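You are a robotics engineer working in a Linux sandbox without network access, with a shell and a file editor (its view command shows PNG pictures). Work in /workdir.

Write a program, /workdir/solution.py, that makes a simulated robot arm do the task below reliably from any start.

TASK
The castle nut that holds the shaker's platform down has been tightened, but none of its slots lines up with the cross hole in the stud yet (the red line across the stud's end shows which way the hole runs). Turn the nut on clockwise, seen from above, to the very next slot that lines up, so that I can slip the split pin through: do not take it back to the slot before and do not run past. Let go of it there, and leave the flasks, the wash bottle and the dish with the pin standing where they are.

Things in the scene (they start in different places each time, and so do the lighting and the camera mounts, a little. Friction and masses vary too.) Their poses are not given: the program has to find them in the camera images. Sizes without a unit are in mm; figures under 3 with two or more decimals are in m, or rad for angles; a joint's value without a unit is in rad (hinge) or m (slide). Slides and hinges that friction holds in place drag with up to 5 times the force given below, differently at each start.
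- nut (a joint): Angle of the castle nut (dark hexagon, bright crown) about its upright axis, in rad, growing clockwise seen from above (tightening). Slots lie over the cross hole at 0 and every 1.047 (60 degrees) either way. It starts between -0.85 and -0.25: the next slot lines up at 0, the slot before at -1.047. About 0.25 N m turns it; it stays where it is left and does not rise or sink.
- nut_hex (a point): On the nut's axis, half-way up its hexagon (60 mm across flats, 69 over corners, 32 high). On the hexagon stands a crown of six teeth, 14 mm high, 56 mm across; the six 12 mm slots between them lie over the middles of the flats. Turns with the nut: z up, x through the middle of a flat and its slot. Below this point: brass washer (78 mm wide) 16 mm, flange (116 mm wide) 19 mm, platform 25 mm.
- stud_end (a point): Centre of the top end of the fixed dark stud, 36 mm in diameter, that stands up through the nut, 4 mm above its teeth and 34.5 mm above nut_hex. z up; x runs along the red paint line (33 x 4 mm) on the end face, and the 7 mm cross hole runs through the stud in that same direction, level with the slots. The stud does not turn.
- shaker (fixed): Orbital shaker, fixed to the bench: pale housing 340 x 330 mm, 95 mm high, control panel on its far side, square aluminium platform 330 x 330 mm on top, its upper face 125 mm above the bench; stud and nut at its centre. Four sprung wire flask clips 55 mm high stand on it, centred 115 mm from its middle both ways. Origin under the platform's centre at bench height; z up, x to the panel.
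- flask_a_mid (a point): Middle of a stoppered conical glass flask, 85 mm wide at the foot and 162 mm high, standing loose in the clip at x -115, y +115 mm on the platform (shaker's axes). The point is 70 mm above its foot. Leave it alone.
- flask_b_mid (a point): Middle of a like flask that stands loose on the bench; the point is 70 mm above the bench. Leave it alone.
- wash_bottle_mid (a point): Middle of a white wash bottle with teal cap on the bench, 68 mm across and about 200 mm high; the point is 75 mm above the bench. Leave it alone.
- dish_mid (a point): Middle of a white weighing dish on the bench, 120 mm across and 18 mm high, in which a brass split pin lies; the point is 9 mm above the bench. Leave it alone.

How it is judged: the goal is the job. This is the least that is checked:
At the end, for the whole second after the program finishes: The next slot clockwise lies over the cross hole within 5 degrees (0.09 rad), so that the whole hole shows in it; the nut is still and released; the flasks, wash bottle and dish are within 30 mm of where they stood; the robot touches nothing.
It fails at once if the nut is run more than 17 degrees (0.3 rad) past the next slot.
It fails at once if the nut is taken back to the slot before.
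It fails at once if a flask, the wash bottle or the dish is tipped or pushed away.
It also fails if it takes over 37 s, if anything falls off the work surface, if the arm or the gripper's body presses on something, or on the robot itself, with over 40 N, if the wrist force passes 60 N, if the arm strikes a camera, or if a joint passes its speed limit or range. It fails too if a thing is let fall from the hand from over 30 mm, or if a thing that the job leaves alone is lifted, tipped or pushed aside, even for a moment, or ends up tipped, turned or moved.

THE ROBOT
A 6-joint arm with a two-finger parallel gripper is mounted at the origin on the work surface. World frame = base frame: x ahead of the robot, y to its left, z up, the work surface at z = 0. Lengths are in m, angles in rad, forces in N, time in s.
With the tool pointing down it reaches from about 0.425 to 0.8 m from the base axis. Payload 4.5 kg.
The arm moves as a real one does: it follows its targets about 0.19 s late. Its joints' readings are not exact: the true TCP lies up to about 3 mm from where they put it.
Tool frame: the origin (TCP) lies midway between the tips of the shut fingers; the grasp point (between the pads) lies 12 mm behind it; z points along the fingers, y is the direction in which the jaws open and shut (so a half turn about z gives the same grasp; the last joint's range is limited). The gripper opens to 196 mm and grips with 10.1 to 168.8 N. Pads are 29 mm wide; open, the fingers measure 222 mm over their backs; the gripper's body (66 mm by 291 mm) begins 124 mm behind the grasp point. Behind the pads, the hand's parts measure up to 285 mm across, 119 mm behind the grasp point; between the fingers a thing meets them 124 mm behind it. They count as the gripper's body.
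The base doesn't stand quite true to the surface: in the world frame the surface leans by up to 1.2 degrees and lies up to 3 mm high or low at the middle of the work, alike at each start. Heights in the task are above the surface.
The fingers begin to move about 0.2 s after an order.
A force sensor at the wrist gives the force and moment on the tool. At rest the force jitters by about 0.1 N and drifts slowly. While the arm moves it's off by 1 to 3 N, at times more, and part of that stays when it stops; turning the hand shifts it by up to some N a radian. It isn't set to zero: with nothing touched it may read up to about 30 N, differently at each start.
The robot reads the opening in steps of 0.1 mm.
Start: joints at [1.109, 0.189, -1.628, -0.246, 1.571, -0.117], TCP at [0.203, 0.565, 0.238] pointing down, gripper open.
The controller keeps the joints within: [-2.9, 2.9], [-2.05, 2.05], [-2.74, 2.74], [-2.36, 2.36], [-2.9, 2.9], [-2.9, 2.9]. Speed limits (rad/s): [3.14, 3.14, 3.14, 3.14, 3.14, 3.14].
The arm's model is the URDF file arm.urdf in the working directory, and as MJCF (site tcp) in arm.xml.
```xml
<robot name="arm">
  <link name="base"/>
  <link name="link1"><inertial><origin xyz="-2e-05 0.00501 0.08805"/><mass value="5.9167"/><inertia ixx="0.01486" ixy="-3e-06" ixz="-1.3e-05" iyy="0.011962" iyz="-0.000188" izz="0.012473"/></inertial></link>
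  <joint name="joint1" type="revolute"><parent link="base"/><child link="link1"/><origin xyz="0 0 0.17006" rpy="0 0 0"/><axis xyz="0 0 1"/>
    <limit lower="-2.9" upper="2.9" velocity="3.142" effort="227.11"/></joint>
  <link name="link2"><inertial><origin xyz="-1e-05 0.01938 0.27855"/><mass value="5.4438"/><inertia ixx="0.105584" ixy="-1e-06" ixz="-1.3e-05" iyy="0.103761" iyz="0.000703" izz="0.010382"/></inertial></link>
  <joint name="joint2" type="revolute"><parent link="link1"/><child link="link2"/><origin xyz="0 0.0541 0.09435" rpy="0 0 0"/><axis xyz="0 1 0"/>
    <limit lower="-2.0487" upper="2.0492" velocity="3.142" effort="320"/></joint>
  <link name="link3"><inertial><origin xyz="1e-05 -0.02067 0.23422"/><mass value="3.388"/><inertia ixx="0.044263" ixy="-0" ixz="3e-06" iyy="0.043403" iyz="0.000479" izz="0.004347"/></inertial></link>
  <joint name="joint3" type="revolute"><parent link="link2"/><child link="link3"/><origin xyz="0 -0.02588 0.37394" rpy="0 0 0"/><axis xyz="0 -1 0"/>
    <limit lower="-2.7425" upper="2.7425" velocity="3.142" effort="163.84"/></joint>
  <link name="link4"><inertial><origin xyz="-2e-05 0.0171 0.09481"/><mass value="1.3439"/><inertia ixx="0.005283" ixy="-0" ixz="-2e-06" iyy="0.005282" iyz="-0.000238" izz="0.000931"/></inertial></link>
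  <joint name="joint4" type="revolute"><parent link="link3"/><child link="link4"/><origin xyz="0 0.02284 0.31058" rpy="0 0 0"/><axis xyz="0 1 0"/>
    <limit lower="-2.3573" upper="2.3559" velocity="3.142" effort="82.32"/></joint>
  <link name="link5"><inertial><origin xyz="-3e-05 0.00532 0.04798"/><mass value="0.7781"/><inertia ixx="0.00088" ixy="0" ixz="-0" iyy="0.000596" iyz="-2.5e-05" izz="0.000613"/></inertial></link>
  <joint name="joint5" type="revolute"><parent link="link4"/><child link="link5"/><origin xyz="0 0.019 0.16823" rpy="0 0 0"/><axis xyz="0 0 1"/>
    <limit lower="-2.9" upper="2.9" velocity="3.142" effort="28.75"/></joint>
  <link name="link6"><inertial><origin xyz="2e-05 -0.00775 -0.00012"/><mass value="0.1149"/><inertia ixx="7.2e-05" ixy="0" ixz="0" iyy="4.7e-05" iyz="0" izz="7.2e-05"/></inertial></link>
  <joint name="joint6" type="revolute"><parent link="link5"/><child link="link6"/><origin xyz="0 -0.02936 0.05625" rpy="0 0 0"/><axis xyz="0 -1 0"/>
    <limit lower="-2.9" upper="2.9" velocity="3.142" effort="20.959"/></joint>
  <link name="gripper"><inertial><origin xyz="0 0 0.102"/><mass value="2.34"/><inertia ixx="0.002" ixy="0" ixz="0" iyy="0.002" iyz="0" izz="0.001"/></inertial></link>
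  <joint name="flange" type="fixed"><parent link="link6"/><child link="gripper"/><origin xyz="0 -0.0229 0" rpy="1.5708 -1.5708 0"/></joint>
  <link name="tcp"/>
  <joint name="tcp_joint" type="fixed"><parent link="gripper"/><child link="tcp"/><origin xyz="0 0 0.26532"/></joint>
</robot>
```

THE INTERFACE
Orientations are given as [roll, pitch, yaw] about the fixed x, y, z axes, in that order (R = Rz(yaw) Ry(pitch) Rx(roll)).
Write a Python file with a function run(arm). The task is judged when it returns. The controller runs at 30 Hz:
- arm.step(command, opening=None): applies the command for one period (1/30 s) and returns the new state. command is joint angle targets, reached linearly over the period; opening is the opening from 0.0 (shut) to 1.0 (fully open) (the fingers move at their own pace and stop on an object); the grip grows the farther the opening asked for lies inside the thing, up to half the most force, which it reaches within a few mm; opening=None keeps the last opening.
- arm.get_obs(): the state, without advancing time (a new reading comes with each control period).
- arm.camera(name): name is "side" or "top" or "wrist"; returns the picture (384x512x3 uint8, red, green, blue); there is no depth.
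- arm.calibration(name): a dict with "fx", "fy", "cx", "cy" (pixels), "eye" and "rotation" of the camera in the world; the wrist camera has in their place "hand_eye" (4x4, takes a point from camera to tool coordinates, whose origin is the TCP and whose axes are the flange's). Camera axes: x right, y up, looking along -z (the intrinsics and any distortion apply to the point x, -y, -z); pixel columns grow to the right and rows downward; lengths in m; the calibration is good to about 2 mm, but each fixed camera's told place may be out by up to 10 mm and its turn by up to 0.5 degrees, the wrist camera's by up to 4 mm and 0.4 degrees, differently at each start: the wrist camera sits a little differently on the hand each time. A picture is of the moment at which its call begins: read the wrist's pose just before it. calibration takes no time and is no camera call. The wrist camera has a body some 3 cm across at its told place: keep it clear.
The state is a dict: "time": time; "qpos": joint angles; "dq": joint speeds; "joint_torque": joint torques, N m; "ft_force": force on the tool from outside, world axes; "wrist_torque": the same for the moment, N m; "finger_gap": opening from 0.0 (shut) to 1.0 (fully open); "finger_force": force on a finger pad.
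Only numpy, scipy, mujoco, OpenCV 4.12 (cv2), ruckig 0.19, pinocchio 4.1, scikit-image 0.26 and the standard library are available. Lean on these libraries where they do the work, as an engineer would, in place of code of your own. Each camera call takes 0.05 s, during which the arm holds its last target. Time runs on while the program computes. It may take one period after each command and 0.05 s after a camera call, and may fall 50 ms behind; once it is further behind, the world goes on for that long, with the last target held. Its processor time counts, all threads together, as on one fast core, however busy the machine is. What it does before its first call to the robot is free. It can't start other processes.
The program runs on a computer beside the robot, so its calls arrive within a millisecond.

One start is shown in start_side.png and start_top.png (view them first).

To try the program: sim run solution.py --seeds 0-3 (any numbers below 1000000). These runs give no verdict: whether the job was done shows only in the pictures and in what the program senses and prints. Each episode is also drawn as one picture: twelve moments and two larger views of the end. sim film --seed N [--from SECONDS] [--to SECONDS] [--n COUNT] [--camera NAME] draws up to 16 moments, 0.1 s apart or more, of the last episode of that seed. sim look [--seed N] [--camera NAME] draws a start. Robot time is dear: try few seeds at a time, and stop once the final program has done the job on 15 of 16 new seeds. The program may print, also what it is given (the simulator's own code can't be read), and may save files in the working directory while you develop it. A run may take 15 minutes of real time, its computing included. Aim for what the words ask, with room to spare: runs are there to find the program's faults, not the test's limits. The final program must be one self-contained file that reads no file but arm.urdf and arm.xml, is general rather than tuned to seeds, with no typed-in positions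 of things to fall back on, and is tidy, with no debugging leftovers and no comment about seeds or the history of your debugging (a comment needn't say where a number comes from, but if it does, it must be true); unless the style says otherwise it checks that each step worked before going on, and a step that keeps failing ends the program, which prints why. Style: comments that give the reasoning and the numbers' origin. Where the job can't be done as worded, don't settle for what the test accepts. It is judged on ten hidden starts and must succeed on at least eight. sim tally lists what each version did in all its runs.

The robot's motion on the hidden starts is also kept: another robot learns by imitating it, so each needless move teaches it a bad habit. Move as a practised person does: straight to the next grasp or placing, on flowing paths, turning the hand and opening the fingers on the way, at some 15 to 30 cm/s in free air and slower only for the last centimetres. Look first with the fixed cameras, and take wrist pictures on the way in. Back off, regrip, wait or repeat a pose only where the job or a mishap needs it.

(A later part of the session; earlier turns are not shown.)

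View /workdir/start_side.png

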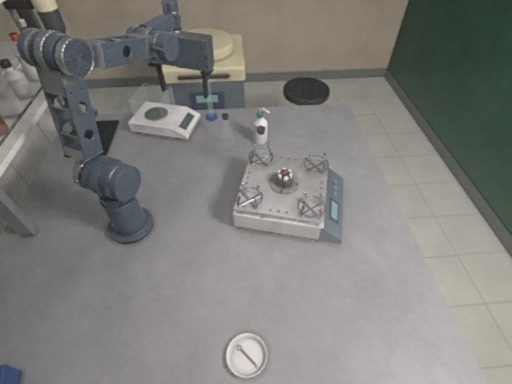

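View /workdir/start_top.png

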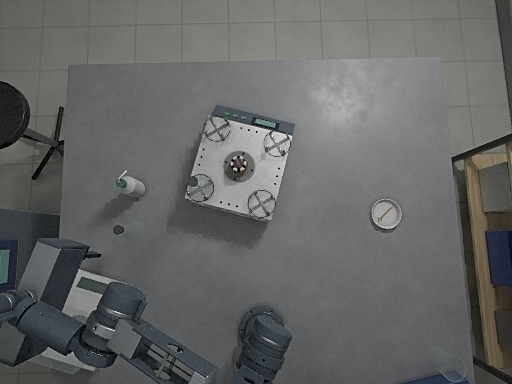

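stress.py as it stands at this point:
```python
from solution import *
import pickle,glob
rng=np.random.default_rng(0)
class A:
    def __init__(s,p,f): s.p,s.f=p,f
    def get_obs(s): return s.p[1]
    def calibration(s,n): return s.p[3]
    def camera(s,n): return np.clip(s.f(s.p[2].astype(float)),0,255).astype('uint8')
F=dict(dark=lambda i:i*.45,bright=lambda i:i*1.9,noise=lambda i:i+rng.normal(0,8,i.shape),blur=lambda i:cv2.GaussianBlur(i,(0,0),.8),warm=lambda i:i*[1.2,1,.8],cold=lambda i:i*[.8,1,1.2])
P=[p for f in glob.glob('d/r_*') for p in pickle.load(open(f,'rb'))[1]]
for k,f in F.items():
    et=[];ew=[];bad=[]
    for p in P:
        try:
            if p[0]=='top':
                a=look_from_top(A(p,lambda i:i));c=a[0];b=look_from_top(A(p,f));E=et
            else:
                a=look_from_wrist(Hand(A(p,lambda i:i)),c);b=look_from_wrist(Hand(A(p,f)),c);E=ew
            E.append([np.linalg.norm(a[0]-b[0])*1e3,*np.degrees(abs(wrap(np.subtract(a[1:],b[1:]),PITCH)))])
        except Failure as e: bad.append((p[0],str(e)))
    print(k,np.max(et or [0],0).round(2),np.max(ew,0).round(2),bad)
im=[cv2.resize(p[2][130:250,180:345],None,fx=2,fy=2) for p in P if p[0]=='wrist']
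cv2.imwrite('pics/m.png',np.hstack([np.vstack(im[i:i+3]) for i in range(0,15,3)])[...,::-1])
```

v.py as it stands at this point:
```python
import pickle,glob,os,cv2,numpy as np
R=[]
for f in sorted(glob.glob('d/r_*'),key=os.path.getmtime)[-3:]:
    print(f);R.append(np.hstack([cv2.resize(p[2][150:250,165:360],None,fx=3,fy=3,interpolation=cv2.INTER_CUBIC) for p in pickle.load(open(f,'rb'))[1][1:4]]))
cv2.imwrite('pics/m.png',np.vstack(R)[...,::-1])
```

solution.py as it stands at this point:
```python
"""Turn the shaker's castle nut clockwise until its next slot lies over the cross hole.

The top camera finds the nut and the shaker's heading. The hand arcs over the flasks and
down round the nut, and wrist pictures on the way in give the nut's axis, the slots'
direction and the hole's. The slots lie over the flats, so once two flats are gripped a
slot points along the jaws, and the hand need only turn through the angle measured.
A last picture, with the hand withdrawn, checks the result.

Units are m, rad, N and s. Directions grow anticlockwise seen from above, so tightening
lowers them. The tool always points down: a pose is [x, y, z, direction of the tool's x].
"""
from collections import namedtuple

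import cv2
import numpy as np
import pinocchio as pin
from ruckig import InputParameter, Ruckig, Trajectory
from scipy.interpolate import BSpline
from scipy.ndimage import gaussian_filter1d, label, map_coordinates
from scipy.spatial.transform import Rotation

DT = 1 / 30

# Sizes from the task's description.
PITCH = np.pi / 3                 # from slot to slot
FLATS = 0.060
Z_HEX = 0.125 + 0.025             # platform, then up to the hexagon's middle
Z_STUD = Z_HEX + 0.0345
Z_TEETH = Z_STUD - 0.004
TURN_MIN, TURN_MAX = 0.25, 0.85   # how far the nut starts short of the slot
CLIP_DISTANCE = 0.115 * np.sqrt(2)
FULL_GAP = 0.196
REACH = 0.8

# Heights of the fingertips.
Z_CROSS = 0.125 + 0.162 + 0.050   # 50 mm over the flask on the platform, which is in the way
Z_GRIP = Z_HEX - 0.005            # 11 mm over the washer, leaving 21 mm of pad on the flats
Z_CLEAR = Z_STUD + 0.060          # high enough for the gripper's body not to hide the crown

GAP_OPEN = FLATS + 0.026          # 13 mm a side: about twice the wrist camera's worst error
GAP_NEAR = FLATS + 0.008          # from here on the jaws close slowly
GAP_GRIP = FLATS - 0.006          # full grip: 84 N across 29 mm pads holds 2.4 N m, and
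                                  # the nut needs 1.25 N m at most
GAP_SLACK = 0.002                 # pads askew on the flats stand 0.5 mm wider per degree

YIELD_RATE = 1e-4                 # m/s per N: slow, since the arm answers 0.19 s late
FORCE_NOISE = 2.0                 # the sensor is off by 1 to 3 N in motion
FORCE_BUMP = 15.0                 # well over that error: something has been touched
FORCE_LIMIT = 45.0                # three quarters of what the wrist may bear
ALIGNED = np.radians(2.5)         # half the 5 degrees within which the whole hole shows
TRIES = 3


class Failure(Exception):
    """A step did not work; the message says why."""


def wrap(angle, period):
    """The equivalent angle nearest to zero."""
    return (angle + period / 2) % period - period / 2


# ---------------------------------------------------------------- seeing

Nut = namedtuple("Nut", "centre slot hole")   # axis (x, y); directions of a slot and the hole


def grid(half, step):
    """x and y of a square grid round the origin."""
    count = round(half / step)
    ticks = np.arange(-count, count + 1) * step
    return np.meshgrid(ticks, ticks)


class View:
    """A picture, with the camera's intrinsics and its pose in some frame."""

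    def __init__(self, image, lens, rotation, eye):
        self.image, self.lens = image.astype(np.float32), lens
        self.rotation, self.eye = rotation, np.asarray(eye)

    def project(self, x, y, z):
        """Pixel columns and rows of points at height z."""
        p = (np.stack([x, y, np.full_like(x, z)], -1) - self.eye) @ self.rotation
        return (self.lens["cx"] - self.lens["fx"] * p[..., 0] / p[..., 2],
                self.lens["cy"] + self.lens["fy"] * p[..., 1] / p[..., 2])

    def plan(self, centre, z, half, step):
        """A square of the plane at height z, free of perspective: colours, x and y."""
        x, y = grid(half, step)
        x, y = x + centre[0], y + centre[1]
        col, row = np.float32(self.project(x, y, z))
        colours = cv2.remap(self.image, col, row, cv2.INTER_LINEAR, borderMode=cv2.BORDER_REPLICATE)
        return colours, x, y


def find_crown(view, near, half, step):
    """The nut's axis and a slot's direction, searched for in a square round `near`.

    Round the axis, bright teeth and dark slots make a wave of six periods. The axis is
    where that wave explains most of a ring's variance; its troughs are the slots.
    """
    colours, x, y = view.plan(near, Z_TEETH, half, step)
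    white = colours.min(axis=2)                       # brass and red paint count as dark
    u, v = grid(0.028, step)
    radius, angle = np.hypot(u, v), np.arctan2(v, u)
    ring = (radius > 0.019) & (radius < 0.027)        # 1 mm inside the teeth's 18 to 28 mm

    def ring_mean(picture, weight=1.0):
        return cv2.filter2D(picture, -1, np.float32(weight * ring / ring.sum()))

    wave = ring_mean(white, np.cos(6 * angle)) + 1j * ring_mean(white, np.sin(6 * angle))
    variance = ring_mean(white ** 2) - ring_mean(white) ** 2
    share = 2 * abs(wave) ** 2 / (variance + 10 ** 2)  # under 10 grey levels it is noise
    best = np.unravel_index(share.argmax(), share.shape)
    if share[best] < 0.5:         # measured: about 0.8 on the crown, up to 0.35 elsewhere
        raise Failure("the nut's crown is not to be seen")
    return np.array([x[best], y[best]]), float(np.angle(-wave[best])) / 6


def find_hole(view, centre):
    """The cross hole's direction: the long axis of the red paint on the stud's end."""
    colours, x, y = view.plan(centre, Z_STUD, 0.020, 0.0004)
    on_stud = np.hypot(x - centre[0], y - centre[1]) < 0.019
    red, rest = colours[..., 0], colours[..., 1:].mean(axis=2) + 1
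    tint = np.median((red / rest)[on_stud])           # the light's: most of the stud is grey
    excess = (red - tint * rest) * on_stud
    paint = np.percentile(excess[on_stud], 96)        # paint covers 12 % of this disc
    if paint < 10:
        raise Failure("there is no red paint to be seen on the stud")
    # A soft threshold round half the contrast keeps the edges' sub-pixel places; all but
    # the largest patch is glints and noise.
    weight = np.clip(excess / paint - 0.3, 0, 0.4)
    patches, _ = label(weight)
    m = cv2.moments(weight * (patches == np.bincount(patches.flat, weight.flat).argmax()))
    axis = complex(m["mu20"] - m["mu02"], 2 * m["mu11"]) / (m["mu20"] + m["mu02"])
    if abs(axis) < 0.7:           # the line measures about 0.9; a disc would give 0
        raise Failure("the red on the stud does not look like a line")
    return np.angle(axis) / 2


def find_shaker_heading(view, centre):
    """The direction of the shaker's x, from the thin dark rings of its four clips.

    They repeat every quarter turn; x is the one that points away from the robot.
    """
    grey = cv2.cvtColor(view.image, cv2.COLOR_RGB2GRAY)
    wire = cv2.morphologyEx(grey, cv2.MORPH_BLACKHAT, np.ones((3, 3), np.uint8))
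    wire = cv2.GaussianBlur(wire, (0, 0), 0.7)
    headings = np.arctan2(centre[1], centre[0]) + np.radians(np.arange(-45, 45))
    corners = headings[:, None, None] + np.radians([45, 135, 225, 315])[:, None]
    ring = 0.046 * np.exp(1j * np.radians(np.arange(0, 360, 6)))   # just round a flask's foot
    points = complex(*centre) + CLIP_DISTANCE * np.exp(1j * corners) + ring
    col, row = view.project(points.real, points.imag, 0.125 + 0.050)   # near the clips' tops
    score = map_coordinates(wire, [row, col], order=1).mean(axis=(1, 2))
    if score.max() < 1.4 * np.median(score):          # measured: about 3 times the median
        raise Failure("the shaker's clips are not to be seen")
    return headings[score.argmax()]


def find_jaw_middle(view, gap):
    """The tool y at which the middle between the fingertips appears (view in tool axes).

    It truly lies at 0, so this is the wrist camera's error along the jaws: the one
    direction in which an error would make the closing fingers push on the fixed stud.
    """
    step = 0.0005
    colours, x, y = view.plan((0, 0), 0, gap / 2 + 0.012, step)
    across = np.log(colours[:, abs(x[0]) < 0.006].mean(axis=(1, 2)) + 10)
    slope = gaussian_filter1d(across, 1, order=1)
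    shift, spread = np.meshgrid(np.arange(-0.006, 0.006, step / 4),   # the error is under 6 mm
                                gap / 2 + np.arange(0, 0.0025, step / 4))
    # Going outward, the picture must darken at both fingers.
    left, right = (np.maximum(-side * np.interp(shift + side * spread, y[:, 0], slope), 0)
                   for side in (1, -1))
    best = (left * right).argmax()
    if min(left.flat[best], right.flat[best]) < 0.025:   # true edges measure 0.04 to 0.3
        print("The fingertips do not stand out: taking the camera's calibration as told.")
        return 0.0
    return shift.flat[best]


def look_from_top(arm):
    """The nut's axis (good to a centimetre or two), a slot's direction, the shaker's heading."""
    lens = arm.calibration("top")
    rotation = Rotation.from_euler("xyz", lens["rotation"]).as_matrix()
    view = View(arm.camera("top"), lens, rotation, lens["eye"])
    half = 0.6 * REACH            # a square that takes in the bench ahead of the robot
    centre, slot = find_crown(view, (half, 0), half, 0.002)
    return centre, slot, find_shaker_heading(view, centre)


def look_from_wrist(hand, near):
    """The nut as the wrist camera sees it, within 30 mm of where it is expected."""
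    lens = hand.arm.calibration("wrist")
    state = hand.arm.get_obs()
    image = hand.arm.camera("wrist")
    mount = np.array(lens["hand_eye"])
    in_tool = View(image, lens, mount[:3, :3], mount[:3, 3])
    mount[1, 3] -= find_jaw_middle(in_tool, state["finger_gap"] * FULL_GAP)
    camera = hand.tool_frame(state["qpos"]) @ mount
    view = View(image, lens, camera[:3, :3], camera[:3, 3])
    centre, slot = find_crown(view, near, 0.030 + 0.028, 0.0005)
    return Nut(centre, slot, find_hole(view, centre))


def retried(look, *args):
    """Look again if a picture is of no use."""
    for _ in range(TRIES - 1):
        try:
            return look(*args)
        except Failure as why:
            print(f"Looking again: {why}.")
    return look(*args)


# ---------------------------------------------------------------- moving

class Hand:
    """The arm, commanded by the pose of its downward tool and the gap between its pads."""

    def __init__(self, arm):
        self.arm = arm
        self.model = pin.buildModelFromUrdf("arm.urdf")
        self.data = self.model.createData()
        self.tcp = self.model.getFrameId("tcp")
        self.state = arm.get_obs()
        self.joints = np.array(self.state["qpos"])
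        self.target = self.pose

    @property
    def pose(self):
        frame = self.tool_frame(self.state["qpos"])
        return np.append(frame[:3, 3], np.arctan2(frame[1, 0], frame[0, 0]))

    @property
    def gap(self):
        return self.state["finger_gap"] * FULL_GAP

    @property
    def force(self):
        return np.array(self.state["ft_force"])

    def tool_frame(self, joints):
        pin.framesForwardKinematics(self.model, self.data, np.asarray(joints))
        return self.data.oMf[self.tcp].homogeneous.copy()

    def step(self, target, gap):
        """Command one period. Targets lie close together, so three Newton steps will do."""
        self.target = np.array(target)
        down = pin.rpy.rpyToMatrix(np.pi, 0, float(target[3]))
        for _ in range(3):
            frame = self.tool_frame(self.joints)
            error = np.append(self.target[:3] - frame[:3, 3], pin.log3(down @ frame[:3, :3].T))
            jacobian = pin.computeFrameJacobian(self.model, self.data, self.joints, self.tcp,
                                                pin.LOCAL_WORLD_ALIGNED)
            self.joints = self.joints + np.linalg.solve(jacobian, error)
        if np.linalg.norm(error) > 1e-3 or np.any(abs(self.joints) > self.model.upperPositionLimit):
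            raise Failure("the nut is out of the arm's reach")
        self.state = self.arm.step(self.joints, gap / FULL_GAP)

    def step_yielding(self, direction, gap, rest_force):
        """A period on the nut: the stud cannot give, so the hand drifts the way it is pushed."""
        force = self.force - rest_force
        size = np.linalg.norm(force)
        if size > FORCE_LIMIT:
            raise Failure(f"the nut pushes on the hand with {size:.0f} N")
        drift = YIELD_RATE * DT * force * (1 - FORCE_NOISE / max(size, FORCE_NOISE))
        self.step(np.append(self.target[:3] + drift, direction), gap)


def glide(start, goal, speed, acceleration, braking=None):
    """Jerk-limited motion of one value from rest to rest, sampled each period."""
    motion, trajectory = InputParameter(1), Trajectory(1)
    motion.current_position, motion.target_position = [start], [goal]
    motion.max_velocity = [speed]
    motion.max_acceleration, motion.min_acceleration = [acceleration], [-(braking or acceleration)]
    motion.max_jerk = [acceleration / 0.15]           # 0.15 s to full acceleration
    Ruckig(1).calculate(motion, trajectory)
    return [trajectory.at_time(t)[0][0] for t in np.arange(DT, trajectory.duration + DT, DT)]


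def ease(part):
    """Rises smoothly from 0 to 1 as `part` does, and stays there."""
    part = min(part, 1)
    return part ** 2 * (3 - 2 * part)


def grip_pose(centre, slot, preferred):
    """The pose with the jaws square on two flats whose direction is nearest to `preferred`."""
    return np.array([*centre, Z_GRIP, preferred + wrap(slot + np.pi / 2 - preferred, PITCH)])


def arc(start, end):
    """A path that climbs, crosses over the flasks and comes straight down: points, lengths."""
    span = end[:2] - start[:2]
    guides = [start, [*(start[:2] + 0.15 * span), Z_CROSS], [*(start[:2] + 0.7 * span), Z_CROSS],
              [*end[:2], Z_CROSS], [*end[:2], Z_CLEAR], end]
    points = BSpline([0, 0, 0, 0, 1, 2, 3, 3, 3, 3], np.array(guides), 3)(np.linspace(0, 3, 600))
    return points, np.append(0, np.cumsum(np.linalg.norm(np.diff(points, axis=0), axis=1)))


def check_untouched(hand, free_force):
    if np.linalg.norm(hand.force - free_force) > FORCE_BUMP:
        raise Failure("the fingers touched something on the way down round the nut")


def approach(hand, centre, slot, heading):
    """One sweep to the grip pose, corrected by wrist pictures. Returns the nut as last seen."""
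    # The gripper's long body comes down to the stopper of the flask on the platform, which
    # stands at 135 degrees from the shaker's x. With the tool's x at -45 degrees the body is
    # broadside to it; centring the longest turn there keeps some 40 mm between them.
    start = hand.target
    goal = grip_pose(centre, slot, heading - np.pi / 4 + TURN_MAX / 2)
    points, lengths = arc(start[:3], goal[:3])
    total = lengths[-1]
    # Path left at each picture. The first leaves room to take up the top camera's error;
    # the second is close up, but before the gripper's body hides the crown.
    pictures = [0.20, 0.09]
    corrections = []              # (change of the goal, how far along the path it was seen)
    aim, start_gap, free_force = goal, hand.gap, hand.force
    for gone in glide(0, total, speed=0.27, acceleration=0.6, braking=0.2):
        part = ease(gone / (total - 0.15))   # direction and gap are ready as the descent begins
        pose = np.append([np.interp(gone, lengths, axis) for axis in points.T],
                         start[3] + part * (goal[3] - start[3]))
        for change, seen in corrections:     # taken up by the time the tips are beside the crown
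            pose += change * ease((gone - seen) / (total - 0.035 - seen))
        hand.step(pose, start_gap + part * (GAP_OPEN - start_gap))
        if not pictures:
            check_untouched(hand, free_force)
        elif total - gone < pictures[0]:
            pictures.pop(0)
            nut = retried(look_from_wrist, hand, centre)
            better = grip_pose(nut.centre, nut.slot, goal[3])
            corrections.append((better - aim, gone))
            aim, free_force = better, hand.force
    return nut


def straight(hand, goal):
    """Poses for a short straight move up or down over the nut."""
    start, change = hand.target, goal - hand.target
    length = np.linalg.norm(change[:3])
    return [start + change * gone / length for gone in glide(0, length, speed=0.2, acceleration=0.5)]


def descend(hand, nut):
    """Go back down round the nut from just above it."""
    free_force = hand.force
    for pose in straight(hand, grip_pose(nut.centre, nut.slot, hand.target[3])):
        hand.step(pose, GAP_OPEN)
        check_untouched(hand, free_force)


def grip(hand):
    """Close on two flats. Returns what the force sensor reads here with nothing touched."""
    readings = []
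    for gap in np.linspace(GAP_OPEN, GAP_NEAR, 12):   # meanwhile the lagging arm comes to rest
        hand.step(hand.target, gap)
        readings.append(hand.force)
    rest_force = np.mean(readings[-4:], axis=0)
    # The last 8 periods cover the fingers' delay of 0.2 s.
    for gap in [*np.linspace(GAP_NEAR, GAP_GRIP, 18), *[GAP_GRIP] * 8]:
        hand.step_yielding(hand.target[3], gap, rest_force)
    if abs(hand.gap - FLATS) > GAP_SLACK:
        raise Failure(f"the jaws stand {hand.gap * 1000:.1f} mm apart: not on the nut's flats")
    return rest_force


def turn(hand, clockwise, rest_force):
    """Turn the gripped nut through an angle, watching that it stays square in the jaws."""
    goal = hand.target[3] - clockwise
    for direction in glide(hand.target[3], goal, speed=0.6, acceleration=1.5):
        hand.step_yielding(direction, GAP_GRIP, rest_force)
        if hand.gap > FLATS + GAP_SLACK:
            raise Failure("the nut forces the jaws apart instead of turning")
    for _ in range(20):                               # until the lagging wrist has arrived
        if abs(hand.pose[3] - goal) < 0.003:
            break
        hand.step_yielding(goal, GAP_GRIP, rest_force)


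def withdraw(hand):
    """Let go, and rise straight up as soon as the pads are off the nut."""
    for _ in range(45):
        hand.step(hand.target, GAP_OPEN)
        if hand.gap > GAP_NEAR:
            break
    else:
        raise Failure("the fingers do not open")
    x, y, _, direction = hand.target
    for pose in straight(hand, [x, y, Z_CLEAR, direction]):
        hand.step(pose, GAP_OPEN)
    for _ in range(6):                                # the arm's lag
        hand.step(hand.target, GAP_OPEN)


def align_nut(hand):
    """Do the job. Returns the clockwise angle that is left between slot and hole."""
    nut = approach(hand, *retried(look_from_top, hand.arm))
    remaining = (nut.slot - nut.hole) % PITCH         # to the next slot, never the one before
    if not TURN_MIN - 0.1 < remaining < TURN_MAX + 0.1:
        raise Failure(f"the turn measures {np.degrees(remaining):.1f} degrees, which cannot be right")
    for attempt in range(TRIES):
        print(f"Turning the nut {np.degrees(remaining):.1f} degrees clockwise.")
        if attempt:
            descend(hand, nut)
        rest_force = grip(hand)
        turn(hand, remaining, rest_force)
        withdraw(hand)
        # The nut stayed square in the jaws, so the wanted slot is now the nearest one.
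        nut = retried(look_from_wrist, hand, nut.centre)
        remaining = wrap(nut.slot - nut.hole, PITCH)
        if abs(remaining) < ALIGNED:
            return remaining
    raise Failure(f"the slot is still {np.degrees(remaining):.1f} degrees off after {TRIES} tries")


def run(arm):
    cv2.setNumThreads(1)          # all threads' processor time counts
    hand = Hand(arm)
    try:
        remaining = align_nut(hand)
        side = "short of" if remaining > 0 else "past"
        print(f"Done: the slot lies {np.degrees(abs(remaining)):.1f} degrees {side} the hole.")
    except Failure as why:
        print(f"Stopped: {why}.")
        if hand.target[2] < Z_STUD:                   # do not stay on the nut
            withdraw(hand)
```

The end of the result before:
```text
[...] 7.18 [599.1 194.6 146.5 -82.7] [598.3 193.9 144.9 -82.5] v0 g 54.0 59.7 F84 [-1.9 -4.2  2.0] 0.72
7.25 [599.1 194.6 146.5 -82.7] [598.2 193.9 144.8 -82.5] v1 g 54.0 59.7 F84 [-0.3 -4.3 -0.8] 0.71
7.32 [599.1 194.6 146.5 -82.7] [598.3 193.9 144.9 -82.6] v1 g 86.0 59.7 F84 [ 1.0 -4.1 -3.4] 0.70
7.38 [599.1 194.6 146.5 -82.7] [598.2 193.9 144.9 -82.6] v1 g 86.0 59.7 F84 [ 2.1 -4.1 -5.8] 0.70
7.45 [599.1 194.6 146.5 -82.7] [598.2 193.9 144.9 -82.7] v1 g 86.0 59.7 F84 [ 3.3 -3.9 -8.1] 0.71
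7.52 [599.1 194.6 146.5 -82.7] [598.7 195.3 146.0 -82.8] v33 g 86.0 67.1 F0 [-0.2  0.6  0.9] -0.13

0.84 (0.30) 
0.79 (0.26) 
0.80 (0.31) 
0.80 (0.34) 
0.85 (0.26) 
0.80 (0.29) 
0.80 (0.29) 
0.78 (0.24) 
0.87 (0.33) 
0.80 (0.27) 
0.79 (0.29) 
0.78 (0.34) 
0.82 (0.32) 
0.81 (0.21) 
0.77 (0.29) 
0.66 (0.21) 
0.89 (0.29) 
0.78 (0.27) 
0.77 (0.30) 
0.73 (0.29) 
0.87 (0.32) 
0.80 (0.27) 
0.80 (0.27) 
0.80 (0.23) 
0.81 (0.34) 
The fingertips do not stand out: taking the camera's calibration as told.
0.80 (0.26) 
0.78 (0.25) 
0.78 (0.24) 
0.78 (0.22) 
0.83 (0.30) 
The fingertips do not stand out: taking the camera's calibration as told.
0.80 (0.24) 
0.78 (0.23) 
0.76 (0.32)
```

```bash
cd /workdir; cat > cen.py <<'E'
from solution import *
import pickle,glob
np.set_printoptions(precision=2,suppress=True,floatmode='fixed',sign=' ')
class A:
    def get_obs(s): return {'qpos':np.zeros(6)}
H=Hand(A())
for f in sorted(glob.glob('d/r_*')):
    log,pics=pickle.load(open(f,'rb'))
    Ts=[H.tool_frame(l[2]['qpos']) for l in log if l[2]['finger_force']>70 and l[2]['time']<9]
    M=np.vstack([np.hstack([np.eye(2),-T[:2,:2]]) for T in Ts]);b=np.hstack([T[:2,3] for T in Ts])
    full=np.linalg.lstsq(M,b,rcond=None)[0];true=np.linalg.lstsq(M[:,:3],b,rcond=None)[0][:2]
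    print(f,'axis in tool',full[2:]*1e3)
    for n,o,im,lens in pics[2:4]:
        m=lens['hand_eye'].copy();vt=View(im,lens,m[:3,:3],m[:3,3].copy());gap=o['finger_gap']*FULL_GAP
        dy=find_jaw_middle(vt,gap);m[1,3]-=dy
        col,x,y=vt.plan((0,0),0,gap/2+.016,.00025)
        fr=[]
        for s in (1,-1):
            sel=abs(s*(y[:,0]-dy)-gap/2-.007)<.003;p=gaussian_filter1d(np.log(col[sel].mean((0,2))+10),2,order=1)*(abs(x[0]-.0135)<.007);fr+=[x[0][p.argmax()]*1e3,p.max()*2]
        T=H.tool_frame(o['qpos']);C=T@m;v=View(im,lens,C[:3,:3],C[:3,3]);c,_=find_crown(v,true,.04,.0002)
        col,x,y=v.plan(c,Z_STUD,.02,.0004);on=np.hypot(x-c[0],y-c[1])<.019;r,g=col[...,0],col[...,1:].mean(2)+1
        e=(r-np.median((r/g)[on])*g)*on;w=np.clip(e/np.percentile(e[on],96)-.3,0,.4);l=np.array([(w*x).sum(),(w*y).sum()])/w.sum()
        print('   crown err',(c-true)@T[:2,:2]*1e3,'line err',(l-true)@T[:2,:2]*1e3,'front',np.array(fr))
E
python3 cen.py
```

```text
d/r_16326.pkl axis in tool [-3.15 -0.09]
   crown err [ 3.15 -0.68] line err [ 2.90 -0.25] front [ 15.75   0.31  14.75   0.37]
   crown err [ 2.90 -0.64] line err [ 2.35 -0.30] front [ 15.50   0.69  14.50   0.59]
d/r_20372.pkl axis in tool [-3.27 -0.07]
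   crown err [ 2.96 -0.47] line err [ 2.96 -0.26] front [ 16.25   0.43  15.75   0.25]
   crown err [ 3.61 -0.70] line err [ 3.47 -0.60] front [ 16.50   0.39  15.75   0.24]
d/r_50365.pkl axis in tool [-0.72 -0.10]
   crown err [ 0.61 -0.16] line err [ 0.90 -0.32] front [ 13.00   0.61  13.00   0.46]
   crown err [ 0.89 -0.45] line err [ 0.88 -0.79] front [ 13.25   0.55  13.25   0.43]
d/r_54453.pkl axis in tool [ 0.38 -0.05]
   crown err [-0.22 -0.18] line err [-0.39 -0.14] front [ 13.25   0.17  12.50   0.21]
   crown err [-0.03 -0.45] line err [-0.18 -0.64] front [ 13.25   0.15  12.75   0.15]
d/r_56067.pkl axis in tool [ 0.42 -0.07]
   crown err [-0.28 -0.01] line err [-0.36  0.36] front [ 11.25   0.73  12.00   0.82]
   crown err [-0.25 -0.37] line err [-0.40 -0.10] front [ 11.50   0.53  11.75   0.55]
d/r_70033.pkl axis in tool [-1.43 -0.02]
   crown err [ 1.43 -0.53] line err [ 1.12 -0.05] front [ 14.50   0.14  14.25   0.24]
   crown err [ 1.62 -0.78] line err [ 1.13 -0.58] front [ 14.50   0.09  14.00   0.26]
d/r_79759.pkl axis in tool [-4.59 -0.03]
   crown err [ 4.77  0.01] line err [ 4.20 -0.17] front [ 17.75   0.18  17.00   0.33]
   crown err [ 5.44 -0.41] line err [ 4.30 -0.14] front [ 17.50   0.23  17.00   0.36]
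d/r_87144.pkl axis in tool [ 0.42 -0.12]
   crown err [-0.42 -0.68] line err [-0.62 -0.73] front [ 12.25   0.68  11.50   0.33]
   crown err [-0.43 -1.05] line err [-0.64 -1.10] front [ 12.25   0.60  11.75   0.23]
```

```bash
cd /workdir; python3 - <<'E'
s=open('solution.py').read()
def r(a,b):
    global s
    assert s.count(a)==1,a
    s=s.replace(a,b)
a=s.index("def find_jaw_middle");b=s.index("def look_from_top")
s=s[:a]+'''def find_mount_error(view, gap):
    """How far the fingertips appear from their true place, in tool x and y (the view's axes).

    This is the wrist camera's error, up to 6 mm. Left in, it would make the fingers push
    sideways on the fixed stud: as they close (y) and as they turn (x).
    """
    step = 0.0005
    colours, x, y = view.plan((0, 0), 0, gap / 2 + 0.018, step)
    light, x, y = np.log(colours.mean(axis=2) + 10), x[0], y[:, 0]
    errors = np.arange(-0.007, 0.007, step / 4)

    # Going outward, the picture darkens at both pads, about 1 mm beyond half the gap.
    slope = gaussian_filter1d(light[:, abs(x) < 0.006].mean(axis=1), 1, order=1)
    middle, spread = np.meshgrid(errors, gap / 2 + np.arange(0, 0.0025, step / 4))
    left, right = (np.maximum(-side * np.interp(middle + side * spread, y, slope), 0)
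                   for side in (1, -1))
    best = (left * right).argmax()

    # Going along +x, it brightens where the tips (13 mm thick) end.
    tips = abs(abs(y - middle.flat[best]) - gap / 2 - 0.007) < 0.003
    slope = gaussian_filter1d(light[tips].mean(axis=0), 1, order=1)
    front = np.interp(TIP_FRONT + errors, x, slope)

    if min(left.flat[best], right.flat[best], front.max()) < 0.025:   # true edges: 0.04 and up
        return np.zeros(2)        # a dark background hides them: the told calibration must do
    return np.array([errors[front.argmax()], middle.flat[best] - TIP_MIDDLE])


'''+s[b:]
r("mount[1, 3] -= find_jaw_middle(","mount[:2, 3] -= find_mount_error(")
r("    return Nut(centre, slot, find_hole(view, centre))","    centre, hole = find_red_line(view, centre)\n    return Nut(centre, slot, hole)")
r('''def find_hole(view, centre):
    """The cross hole's direction: the long axis of the red paint on the stud's end."""
    colours, x, y = view.plan(centre, Z_STUD, 0.020, 0.0004)''','''def find_red_line(view, centre):
    """The middle and direction of the paint on the stud: its axis and its cross hole."""
    step = 0.0004
    colours, x, y = view.plan(centre, Z_STUD, 0.020, step)''')
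r("    return np.angle(axis) / 2\n",'''    middle = np.array([x[0, 0], y[0, 0]]) + step * np.array([m["m10"], m["m01"]]) / m["m00"]
    return middle, np.angle(axis) / 2
''')
r("# Heights of the fingertips.",'''# Tool x of the fingertips' front edge and tool y of the middle between them, as a true
# wrist camera shows them. Measured against the nut's axis as found by turning it.
TIP_FRONT, TIP_MIDDLE = 0.0127, 0.0002

# Heights of the fingertips.''')
r("GAP_NEAR = FLATS + 0.008          # from here on the jaws close slowly","GAP_NEAR = FLATS + 0.003          # from here the jaws close slowly, so the hand can yield")
r("    # The last 8 periods cover the fingers' delay of 0.2 s.\n    for gap in [*np.linspace(GAP_NEAR, GAP_GRIP, 18), *[GAP_GRIP] * 8]:",
  "    # Creep onto the flats, then squeeze; 8 periods cover the fingers' delay of 0.2 s.\n    for gap in [*np.linspace(GAP_NEAR, FLATS, 16), *[GAP_GRIP] * 8]:")
r("FORCE_LIMIT = 45.0                # three quarters of what the wrist may bear","FORCE_LIMIT = 50.0                # let go short of the 60 N that the wrist may bear")
r("speed=0.6, acceleration=1.5","speed=0.5, acceleration=1.5")
r("if share[best] < 0.5:         #","if share[best] < 0.45:        #")
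open('solution.py','w').write(s)
t=open('rec.txt').read().replace('find_jaw_middle','find_mount_error').replace("'jaw %.2f'%(r*1e3)","'mount',(r*1e3).round(2)");open('rec.txt','w').write(t)
E
python3 stress.py; cat solution.py rec.txt > dev.py; sim run dev.py --seeds 102,105
```

```text
dark [0.   0.01 0.  ] [0.39 0.02 0.08] []
bright [2.   0.17 1.06] [2.32 0.28 0.69] []
noise [0.   0.14 1.  ] [2.46 0.08 1.45] []
blur [0.   0.08 1.  ] [0.51 0.05 0.02] []
warm [0.   0.01 0.  ] [0.01 0.01 0.02] []
cold [0.   0.03 0.  ] [0.02 0.05 0.03] []
seed 102: ran (9.97 s, 0.07 s of it while the program computed)
  peaks (forces smoothed over 0.04 s; joint_speed as a share of its limit): {'wrist_N': 6.46, 'joint_speed': 0.26}
  printed:
    mount [0. 0.] [0.52795005 0.03137256] [-26.78   4.29]
    mount [4.38 0.55] [0.52643581 0.0344774 ] [-27.14   4.11]
    Turning the nut 28.7 degrees clockwise.
    mount [4.38 0.55] [0.52661368 0.03447608] [4.47 4.13]
    Done: the slot lies 0.3 degrees short of the hole.
    d/r_79759.pkl
seed 105: ran (10.23 s, 0.07 s of it while the program computed)
  peaks (forces smoothed over 0.04 s; joint_speed as a share of its limit): {'wrist_N': 13.75, 'joint_speed': 0.29}
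  printed:
    mount [2.88 4.05] [0.59809057 0.19610115] [-11.63   7.22]
    mount [2.75 4.05] [0.59799015 0.19683838] [-11.28   7.2 ]
    Turning the nut 41.5 degrees clockwise.
    mount [2.75 4.05] [0.59761624 0.19748159] [6.96 7.4 ]
    Done: the slot lies 0.4 degrees past the hole.
    d/r_16326.pkl
seed 102 drawn, picture: /workdir/pics/film_25_102.png
seed 105 drawn, picture: /workdir/pics/film_25_105.png
2 run
```

```bash
cd /workdir; sed -n '18,60p;285,460p' solution.py; sim run solution.py --seeds 200-207 | grep -v -e drawn -e printed: | sed 's/peaks (.*): //'
```

```text
from scipy.interpolate import BSpline
from scipy.ndimage import gaussian_filter1d, label, map_coordinates
from scipy.spatial.transform import Rotation

DT = 1 / 30

# Sizes from the task's description.
PITCH = np.pi / 3                 # from slot to slot
FLATS = 0.060
Z_HEX = 0.125 + 0.025             # platform, then up to the hexagon's middle
Z_STUD = Z_HEX + 0.0345
Z_TEETH = Z_STUD - 0.004
TURN_MIN, TURN_MAX = 0.25, 0.85   # how far the nut starts short of the slot
CLIP_DISTANCE = 0.115 * np.sqrt(2)
FULL_GAP = 0.196
REACH = 0.8

# Tool x of the fingertips' front edge and tool y of the middle between them, as a true
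# wrist camera shows them. Measured against the nut's axis as found by turning it.
TIP_FRONT, TIP_MIDDLE = 0.0127, 0.0002

# Heights of the fingertips.
Z_CROSS = 0.125 + 0.162 + 0.050   # 50 mm over the flask on the platform, which is in the way
Z_GRIP = Z_HEX - 0.005            # 11 mm over the washer, leaving 21 mm of pad on the flats
Z_CLEAR = Z_STUD + 0.060          # high enough for the gripper's body not to hide the crown

GAP_OPEN = FLATS + 0.026          # 13 mm a side: about twice the wrist camera's worst error
GAP_NEAR = FLATS + 0.003          # from here the jaws close slowly, so the hand can yield
GAP_GRIP = FLATS - 0.006          # full grip: 84 N across 29 mm pads holds 2.4 N m, and
                                  # the nut needs 1.25 N m at most
GAP_SLACK = 0.002                 # pads askew on the flats stand 0.5 mm wider per degree

YIELD_RATE = 1e-4                 # m/s per N: slow, since the arm answers 0.19 s late
FORCE_NOISE = 2.0                 # the sensor is off by 1 to 3 N in motion
FORCE_BUMP = 15.0                 # well over that error: something has been touched
FORCE_LIMIT = 50.0                # let go short of the 60 N that the wrist may bear
ALIGNED = np.radians(2.5)         # half the 5 degrees within which the whole hole shows
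TRIES = 3


class Failure(Exception):
    """A step did not work; the message says why."""

def glide(start, goal, speed, acceleration, braking=None):
    """Jerk-limited motion of one value from rest to rest, sampled each period."""
    motion, trajectory = InputParameter(1), Trajectory(1)
    motion.current_position, motion.target_position = [start], [goal]
    motion.max_velocity = [speed]
    motion.max_acceleration, motion.min_acceleration = [acceleration], [-(braking or acceleration)]
    motion.max_jerk = [acceleration / 0.15]           # 0.15 s to full acceleration
    Ruckig(1).calculate(motion, trajectory)
    return [trajectory.at_time(t)[0][0] for t in np.arange(DT, trajectory.duration + DT, DT)]


def ease(part):
    """Rises smoothly from 0 to 1 as `part` does, and stays there."""
    part = min(part, 1)
    return part ** 2 * (3 - 2 * part)


def grip_pose(centre, slot, preferred):
    """The pose with the jaws square on two flats whose direction is nearest to `preferred`."""
    return np.array([*centre, Z_GRIP, preferred + wrap(slot + np.pi / 2 - preferred, PITCH)])


def arc(start, end):
    """A path that climbs, crosses over the flasks and comes straight down: points, lengths."""
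    span = end[:2] - start[:2]
    guides = [start, [*(start[:2] + 0.15 * span), Z_CROSS], [*(start[:2] + 0.7 * span), Z_CROSS],
              [*end[:2], Z_CROSS], [*end[:2], Z_CLEAR], end]
    points = BSpline([0, 0, 0, 0, 1, 2, 3, 3, 3, 3], np.array(guides), 3)(np.linspace(0, 3, 600))
    return points, np.append(0, np.cumsum(np.linalg.norm(np.diff(points, axis=0), axis=1)))


def check_untouched(hand, free_force):
    if np.linalg.norm(hand.force - free_force) > FORCE_BUMP:
        raise Failure("the fingers touched something on the way down round the nut")


def approach(hand, centre, slot, heading):
    """One sweep to the grip pose, corrected by wrist pictures. Returns the nut as last seen."""
    # The gripper's long body comes down to the stopper of the flask on the platform, which
    # stands at 135 degrees from the shaker's x. With the tool's x at -45 degrees the body is
    # broadside to it; centring the longest turn there keeps some 40 mm between them.
    start = hand.target
    goal = grip_pose(centre, slot, heading - np.pi / 4 + TURN_MAX / 2)
    points, lengths = arc(start[:3], goal[:3])
    total = lengths[-1]
    # Path left at each picture. The first leaves room to take up the top camera's error;
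    # the second is close up, but before the gripper's body hides the crown.
    pictures = [0.20, 0.09]
    corrections = []              # (change of the goal, how far along the path it was seen)
    aim, start_gap, free_force = goal, hand.gap, hand.force
    for gone in glide(0, total, speed=0.27, acceleration=0.6, braking=0.2):
        part = ease(gone / (total - 0.15))   # direction and gap are ready as the descent begins
        pose = np.append([np.interp(gone, lengths, axis) for axis in points.T],
                         start[3] + part * (goal[3] - start[3]))
        for change, seen in corrections:     # taken up by the time the tips are beside the crown
            pose += change * ease((gone - seen) / (total - 0.035 - seen))
        hand.step(pose, start_gap + part * (GAP_OPEN - start_gap))
        if not pictures:
            check_untouched(hand, free_force)
        elif total - gone < pictures[0]:
            pictures.pop(0)
            nut = retried(look_from_wrist, hand, centre)
            better = grip_pose(nut.centre, nut.slot, goal[3])
            corrections.append((better - aim, gone))
            aim, free_force = better, hand.force
    return nut


def straight(hand, goal):
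    """Poses for a short straight move up or down over the nut."""
    start, change = hand.target, goal - hand.target
    length = np.linalg.norm(change[:3])
    return [start + change * gone / length for gone in glide(0, length, speed=0.2, acceleration=0.5)]


def descend(hand, nut):
    """Go back down round the nut from just above it."""
    free_force = hand.force
    for pose in straight(hand, grip_pose(nut.centre, nut.slot, hand.target[3])):
        hand.step(pose, GAP_OPEN)
        check_untouched(hand, free_force)


def grip(hand):
    """Close on two flats. Returns what the force sensor reads here with nothing touched."""
    readings = []
    for gap in np.linspace(GAP_OPEN, GAP_NEAR, 12):   # meanwhile the lagging arm comes to rest
        hand.step(hand.target, gap)
        readings.append(hand.force)
    rest_force = np.mean(readings[-4:], axis=0)
    # Creep onto the flats, then squeeze; 8 periods cover the fingers' delay of 0.2 s.
    for gap in [*np.linspace(GAP_NEAR, FLATS, 16), *[GAP_GRIP] * 8]:
        hand.step_yielding(hand.target[3], gap, rest_force)
    if abs(hand.gap - FLATS) > GAP_SLACK:
        raise Failure(f"the jaws stand {hand.gap * 1000:.1f} mm apart: not on the nut's flats")
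    return rest_force


def turn(hand, clockwise, rest_force):
    """Turn the gripped nut through an angle, watching that it stays square in the jaws."""
    goal = hand.target[3] - clockwise
    for direction in glide(hand.target[3], goal, speed=0.5, acceleration=1.5):
        hand.step_yielding(direction, GAP_GRIP, rest_force)
        if hand.gap > FLATS + GAP_SLACK:
            raise Failure("the nut forces the jaws apart instead of turning")
    for _ in range(20):                               # until the lagging wrist has arrived
        if abs(hand.pose[3] - goal) < 0.003:
            break
        hand.step_yielding(goal, GAP_GRIP, rest_force)


def withdraw(hand):
    """Let go, and rise straight up as soon as the pads are off the nut."""
    for _ in range(45):
        hand.step(hand.target, GAP_OPEN)
        if hand.gap > GAP_NEAR:
            break
    else:
        raise Failure("the fingers do not open")
    x, y, _, direction = hand.target
    for pose in straight(hand, [x, y, Z_CLEAR, direction]):
        hand.step(pose, GAP_OPEN)
    for _ in range(6):                                # the arm's lag
        hand.step(hand.target, GAP_OPEN)


def align_nut(hand):
    """Do the job. Returns the clockwise angle that is left between slot and hole."""
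    nut = approach(hand, *retried(look_from_top, hand.arm))
    remaining = (nut.slot - nut.hole) % PITCH         # to the next slot, never the one before
    if not TURN_MIN - 0.1 < remaining < TURN_MAX + 0.1:
        raise Failure(f"the turn measures {np.degrees(remaining):.1f} degrees, which cannot be right")
    for attempt in range(TRIES):
        print(f"Turning the nut {np.degrees(remaining):.1f} degrees clockwise.")
        if attempt:
            descend(hand, nut)
        rest_force = grip(hand)
        turn(hand, remaining, rest_force)
        withdraw(hand)
        # The nut stayed square in the jaws, so the wanted slot is now the nearest one.
        nut = retried(look_from_wrist, hand, nut.centre)
        remaining = wrap(nut.slot - nut.hole, PITCH)
        if abs(remaining) < ALIGNED:
            return remaining
    raise Failure(f"the slot is still {np.degrees(remaining):.1f} degrees off after {TRIES} tries")


def run(arm):
    cv2.setNumThreads(1)          # all threads' processor time counts
    hand = Hand(arm)
    try:
        remaining = align_nut(hand)
        side = "short of" if remaining > 0 else "past"
        print(f"Done: the slot lies {np.degrees(abs(remaining)):.1f} degrees {side} the hole.")
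    except Failure as why:
        print(f"Stopped: {why}.")
        if hand.target[2] < Z_STUD:                   # do not stay on the nut
            withdraw(hand)
seed 200: ran (10.83 s)
  {'wrist_N': 14.36, 'joint_speed': 0.2}
    Turning the nut 39.8 degrees clockwise.
    Done: the slot lies 0.2 degrees short of the hole.
seed 201: ran (10.23 s)
  {'wrist_N': 5.02, 'joint_speed': 0.19}
    Turning the nut 29.3 degrees clockwise.
    Done: the slot lies 0.0 degrees past the hole.
seed 202: ran (10.23 s)
  {'wrist_N': 6.51, 'joint_speed': 0.21}
    Turning the nut 30.0 degrees clockwise.
    Done: the slot lies 0.3 degrees past the hole.
seed 203: ran (10.53 s)
  {'wrist_N': 16.23, 'joint_speed': 0.19}
    Turning the nut 34.6 degrees clockwise.
    Done: the slot lies 0.2 degrees short of the hole.
seed 204: ran (9.77 s)
  {'wrist_N': 29.16, 'joint_speed': 0.3}
    Turning the nut 20.1 degrees clockwise.
    Done: the slot lies 0.3 degrees short of the hole.
seed 205: ran (10.03 s)
  {'wrist_N': 7.5, 'joint_speed': 0.19}
    Turning the nut 14.6 degrees clockwise.
    Done: the slot lies 0.1 degrees past the hole.
seed 206: ran (10.13 s)
  {'wrist_N': 5.76, 'joint_speed': 0.19}
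    Turning the nut 23.3 degrees clockwise.
    Done: the slot lies 0.1 degrees short of the hole.
seed 207: ran (10.23 s)
  {'wrist_N': 6.59, 'joint_speed': 0.21}
    Turning the nut 32.8 degrees clockwise.
    Done: the slot lies 0.2 degrees past the hole.
8 run
```

```bash
cd /workdir; sim run solution.py --seeds 208-215 | grep -v -e drawn -e printed: | sed 's/peaks (.*): //'; python3 - <<'E'
import cv2,glob,numpy as np
T=[]
for s in range(200,216):
    i=cv2.imread(glob.glob(f'pics/film_*_{s}.png')[0])
    T.append(np.hstack([cv2.resize(i[835:965,235:375],(242,225),interpolation=cv2.INTER_CUBIC),cv2.resize(i[35:225,100:240],(166,225)),cv2.resize(i[485:675,1000:1140],(166,225))]))
cv2.imwrite('pics/m.png',np.vstack([np.hstack(T[i:i+4]) for i in range(0,16,4)]))
E
cp pics/film_*_204.png pics/m2.png; sim tally
```

View /workdir/pics/m.png

View /workdir/pics/m2.png

```text
seed 208: ran (9.73 s)
  {'wrist_N': 3.94, 'joint_speed': 0.19}
    Turning the nut 19.4 degrees clockwise.
    Done: the slot lies 0.0 degrees past the hole.
seed 209: ran (9.8 s)
  {'wrist_N': 6.74, 'joint_speed': 0.21}
    Turning the nut 23.8 degrees clockwise.
    Done: the slot lies 0.6 degrees short of the hole.
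seed 210: ran (9.63 s)
  {'wrist_N': 11.24, 'joint_speed': 0.2}
    Turning the nut 18.4 degrees clockwise.
    Done: the slot lies 0.1 degrees short of the hole.
seed 211: ran (10.7 s)
  {'wrist_N': 14.85, 'joint_speed': 0.2}
    Turning the nut 42.8 degrees clockwise.
    Done: the slot lies 0.0 degrees short of the hole.
seed 212: ran (10.93 s)
  {'wrist_N': 14.84, 'joint_speed': 0.2}
    Turning the nut 43.4 degrees clockwise.
    Done: the slot lies 0.1 degrees short of the hole.
seed 213: ran (10.37 s)
  {'wrist_N': 7.17, 'joint_speed': 0.2}
    Turning the nut 41.0 degrees clockwise.
    Done: the slot lies 0.1 degrees short of the hole.
seed 214: ran (10.63 s)
  {'wrist_N': 13.58, 'joint_speed': 0.22}
    Turning the nut 43.0 degrees clockwise.
    Done: the slot lies 0.1 degrees short of the hole.
seed 215: ran (11.37 s)
  {'wrist_N': 8.15, 'joint_speed': 0.19}
    Turning the nut 45.0 degrees clockwise.
    Done: the slot lies 0.3 degrees short of the hole.
8 run
version 1, probe.py: 6 runs, on seeds 0-5; peak wrist force 0 N, highest fall 0 mm, largest shift of a thing to be left alone 0 mm
version 2, probe.py: 3 runs, on seeds 6-8; peak wrist force 2 N, highest fall 0 mm, largest shift of a thing to be left alone 0 mm
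version 3, dev.py: 5 runs, on seeds 0-3,6; peak wrist force 14 N, highest fall 0 mm, largest shift of a thing to be left alone 0 mm
version 4, dev.py: 1 runs, on seeds 4; peak wrist force 31 N, highest fall 0 mm, largest shift of a thing to be left alone 0 mm
version 5, solution.py: 6 runs, on seeds 100-105; peak wrist force 29 N, highest fall 0 mm, largest shift of a thing to be left alone 0 mm
version 6, dev.py: 2 runs, on seeds 102,105; peak wrist force 29 N, highest fall 0 mm, largest shift of a thing to be left alone 0 mm
version 7, dev.py: 2 runs, on seeds 102,105; peak wrist force 14 N, highest fall 0 mm, largest shift of a thing to be left alone 0 mm
version 8, solution.py as it stands: 16 runs, on seeds 200-215; peak wrist force 29 N, highest fall 0 mm, largest shift of a thing to be left alone 0 mm
```

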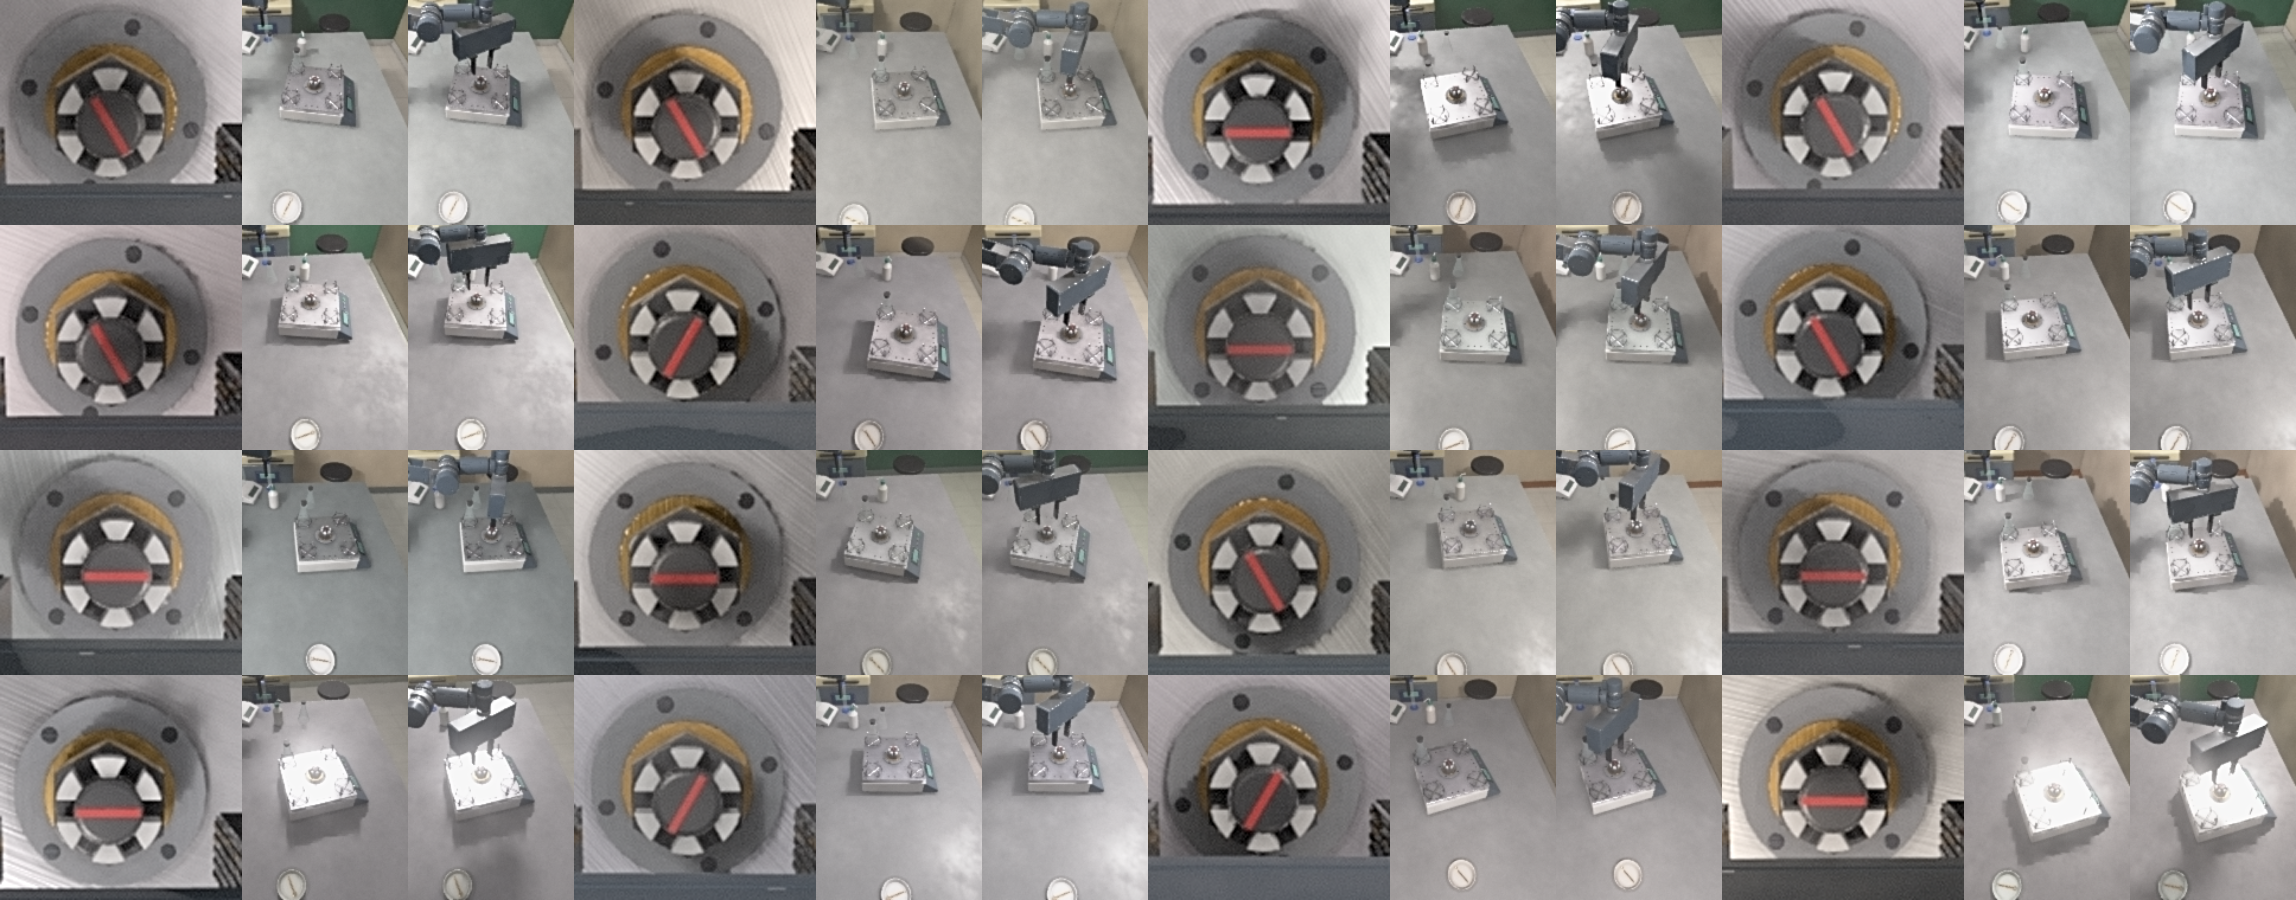

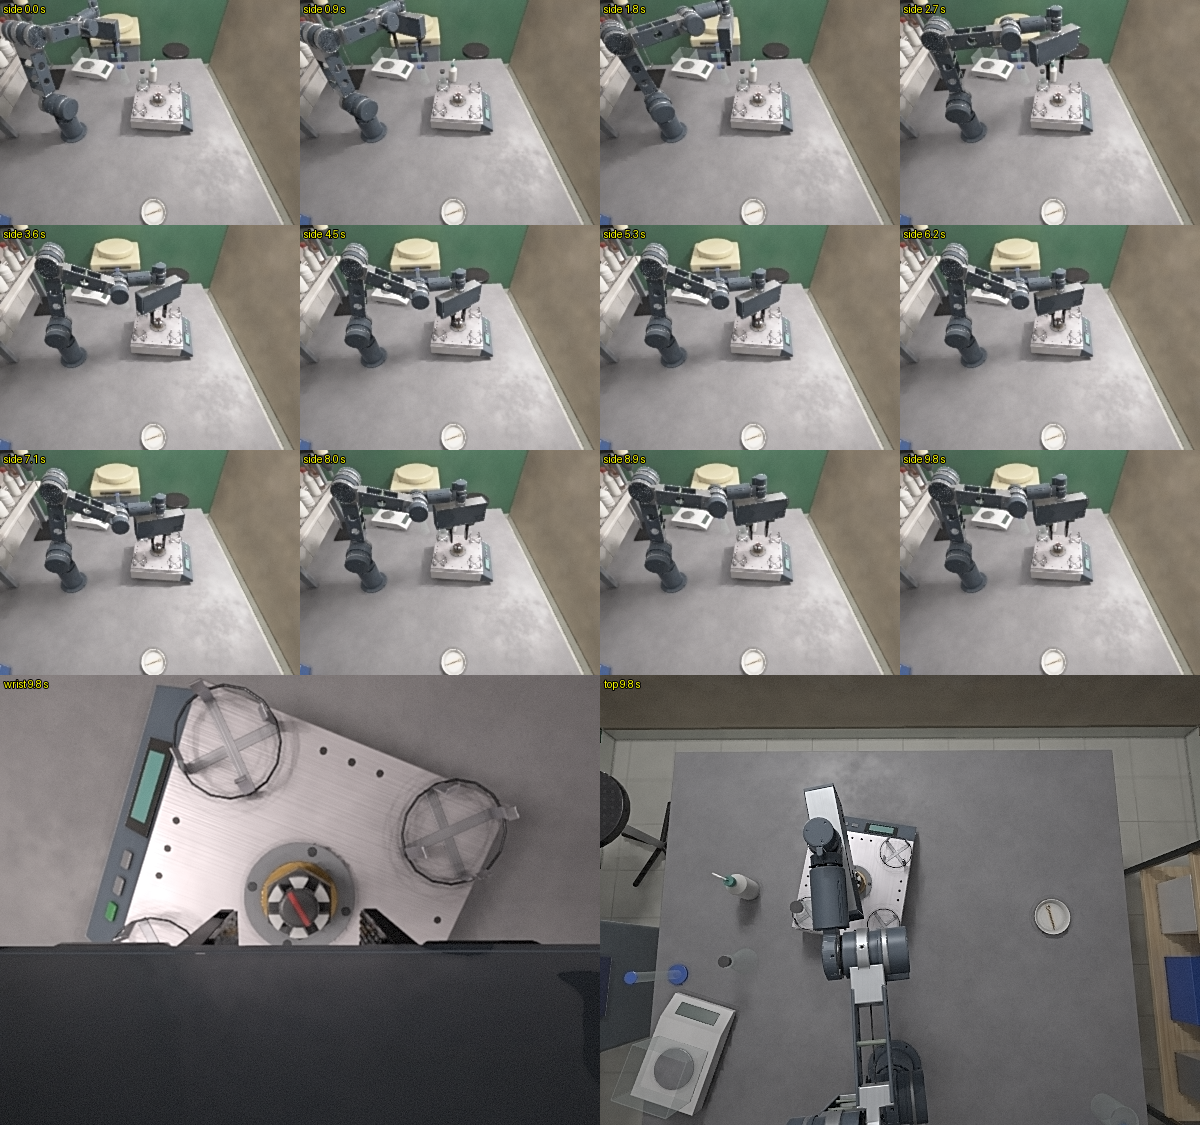

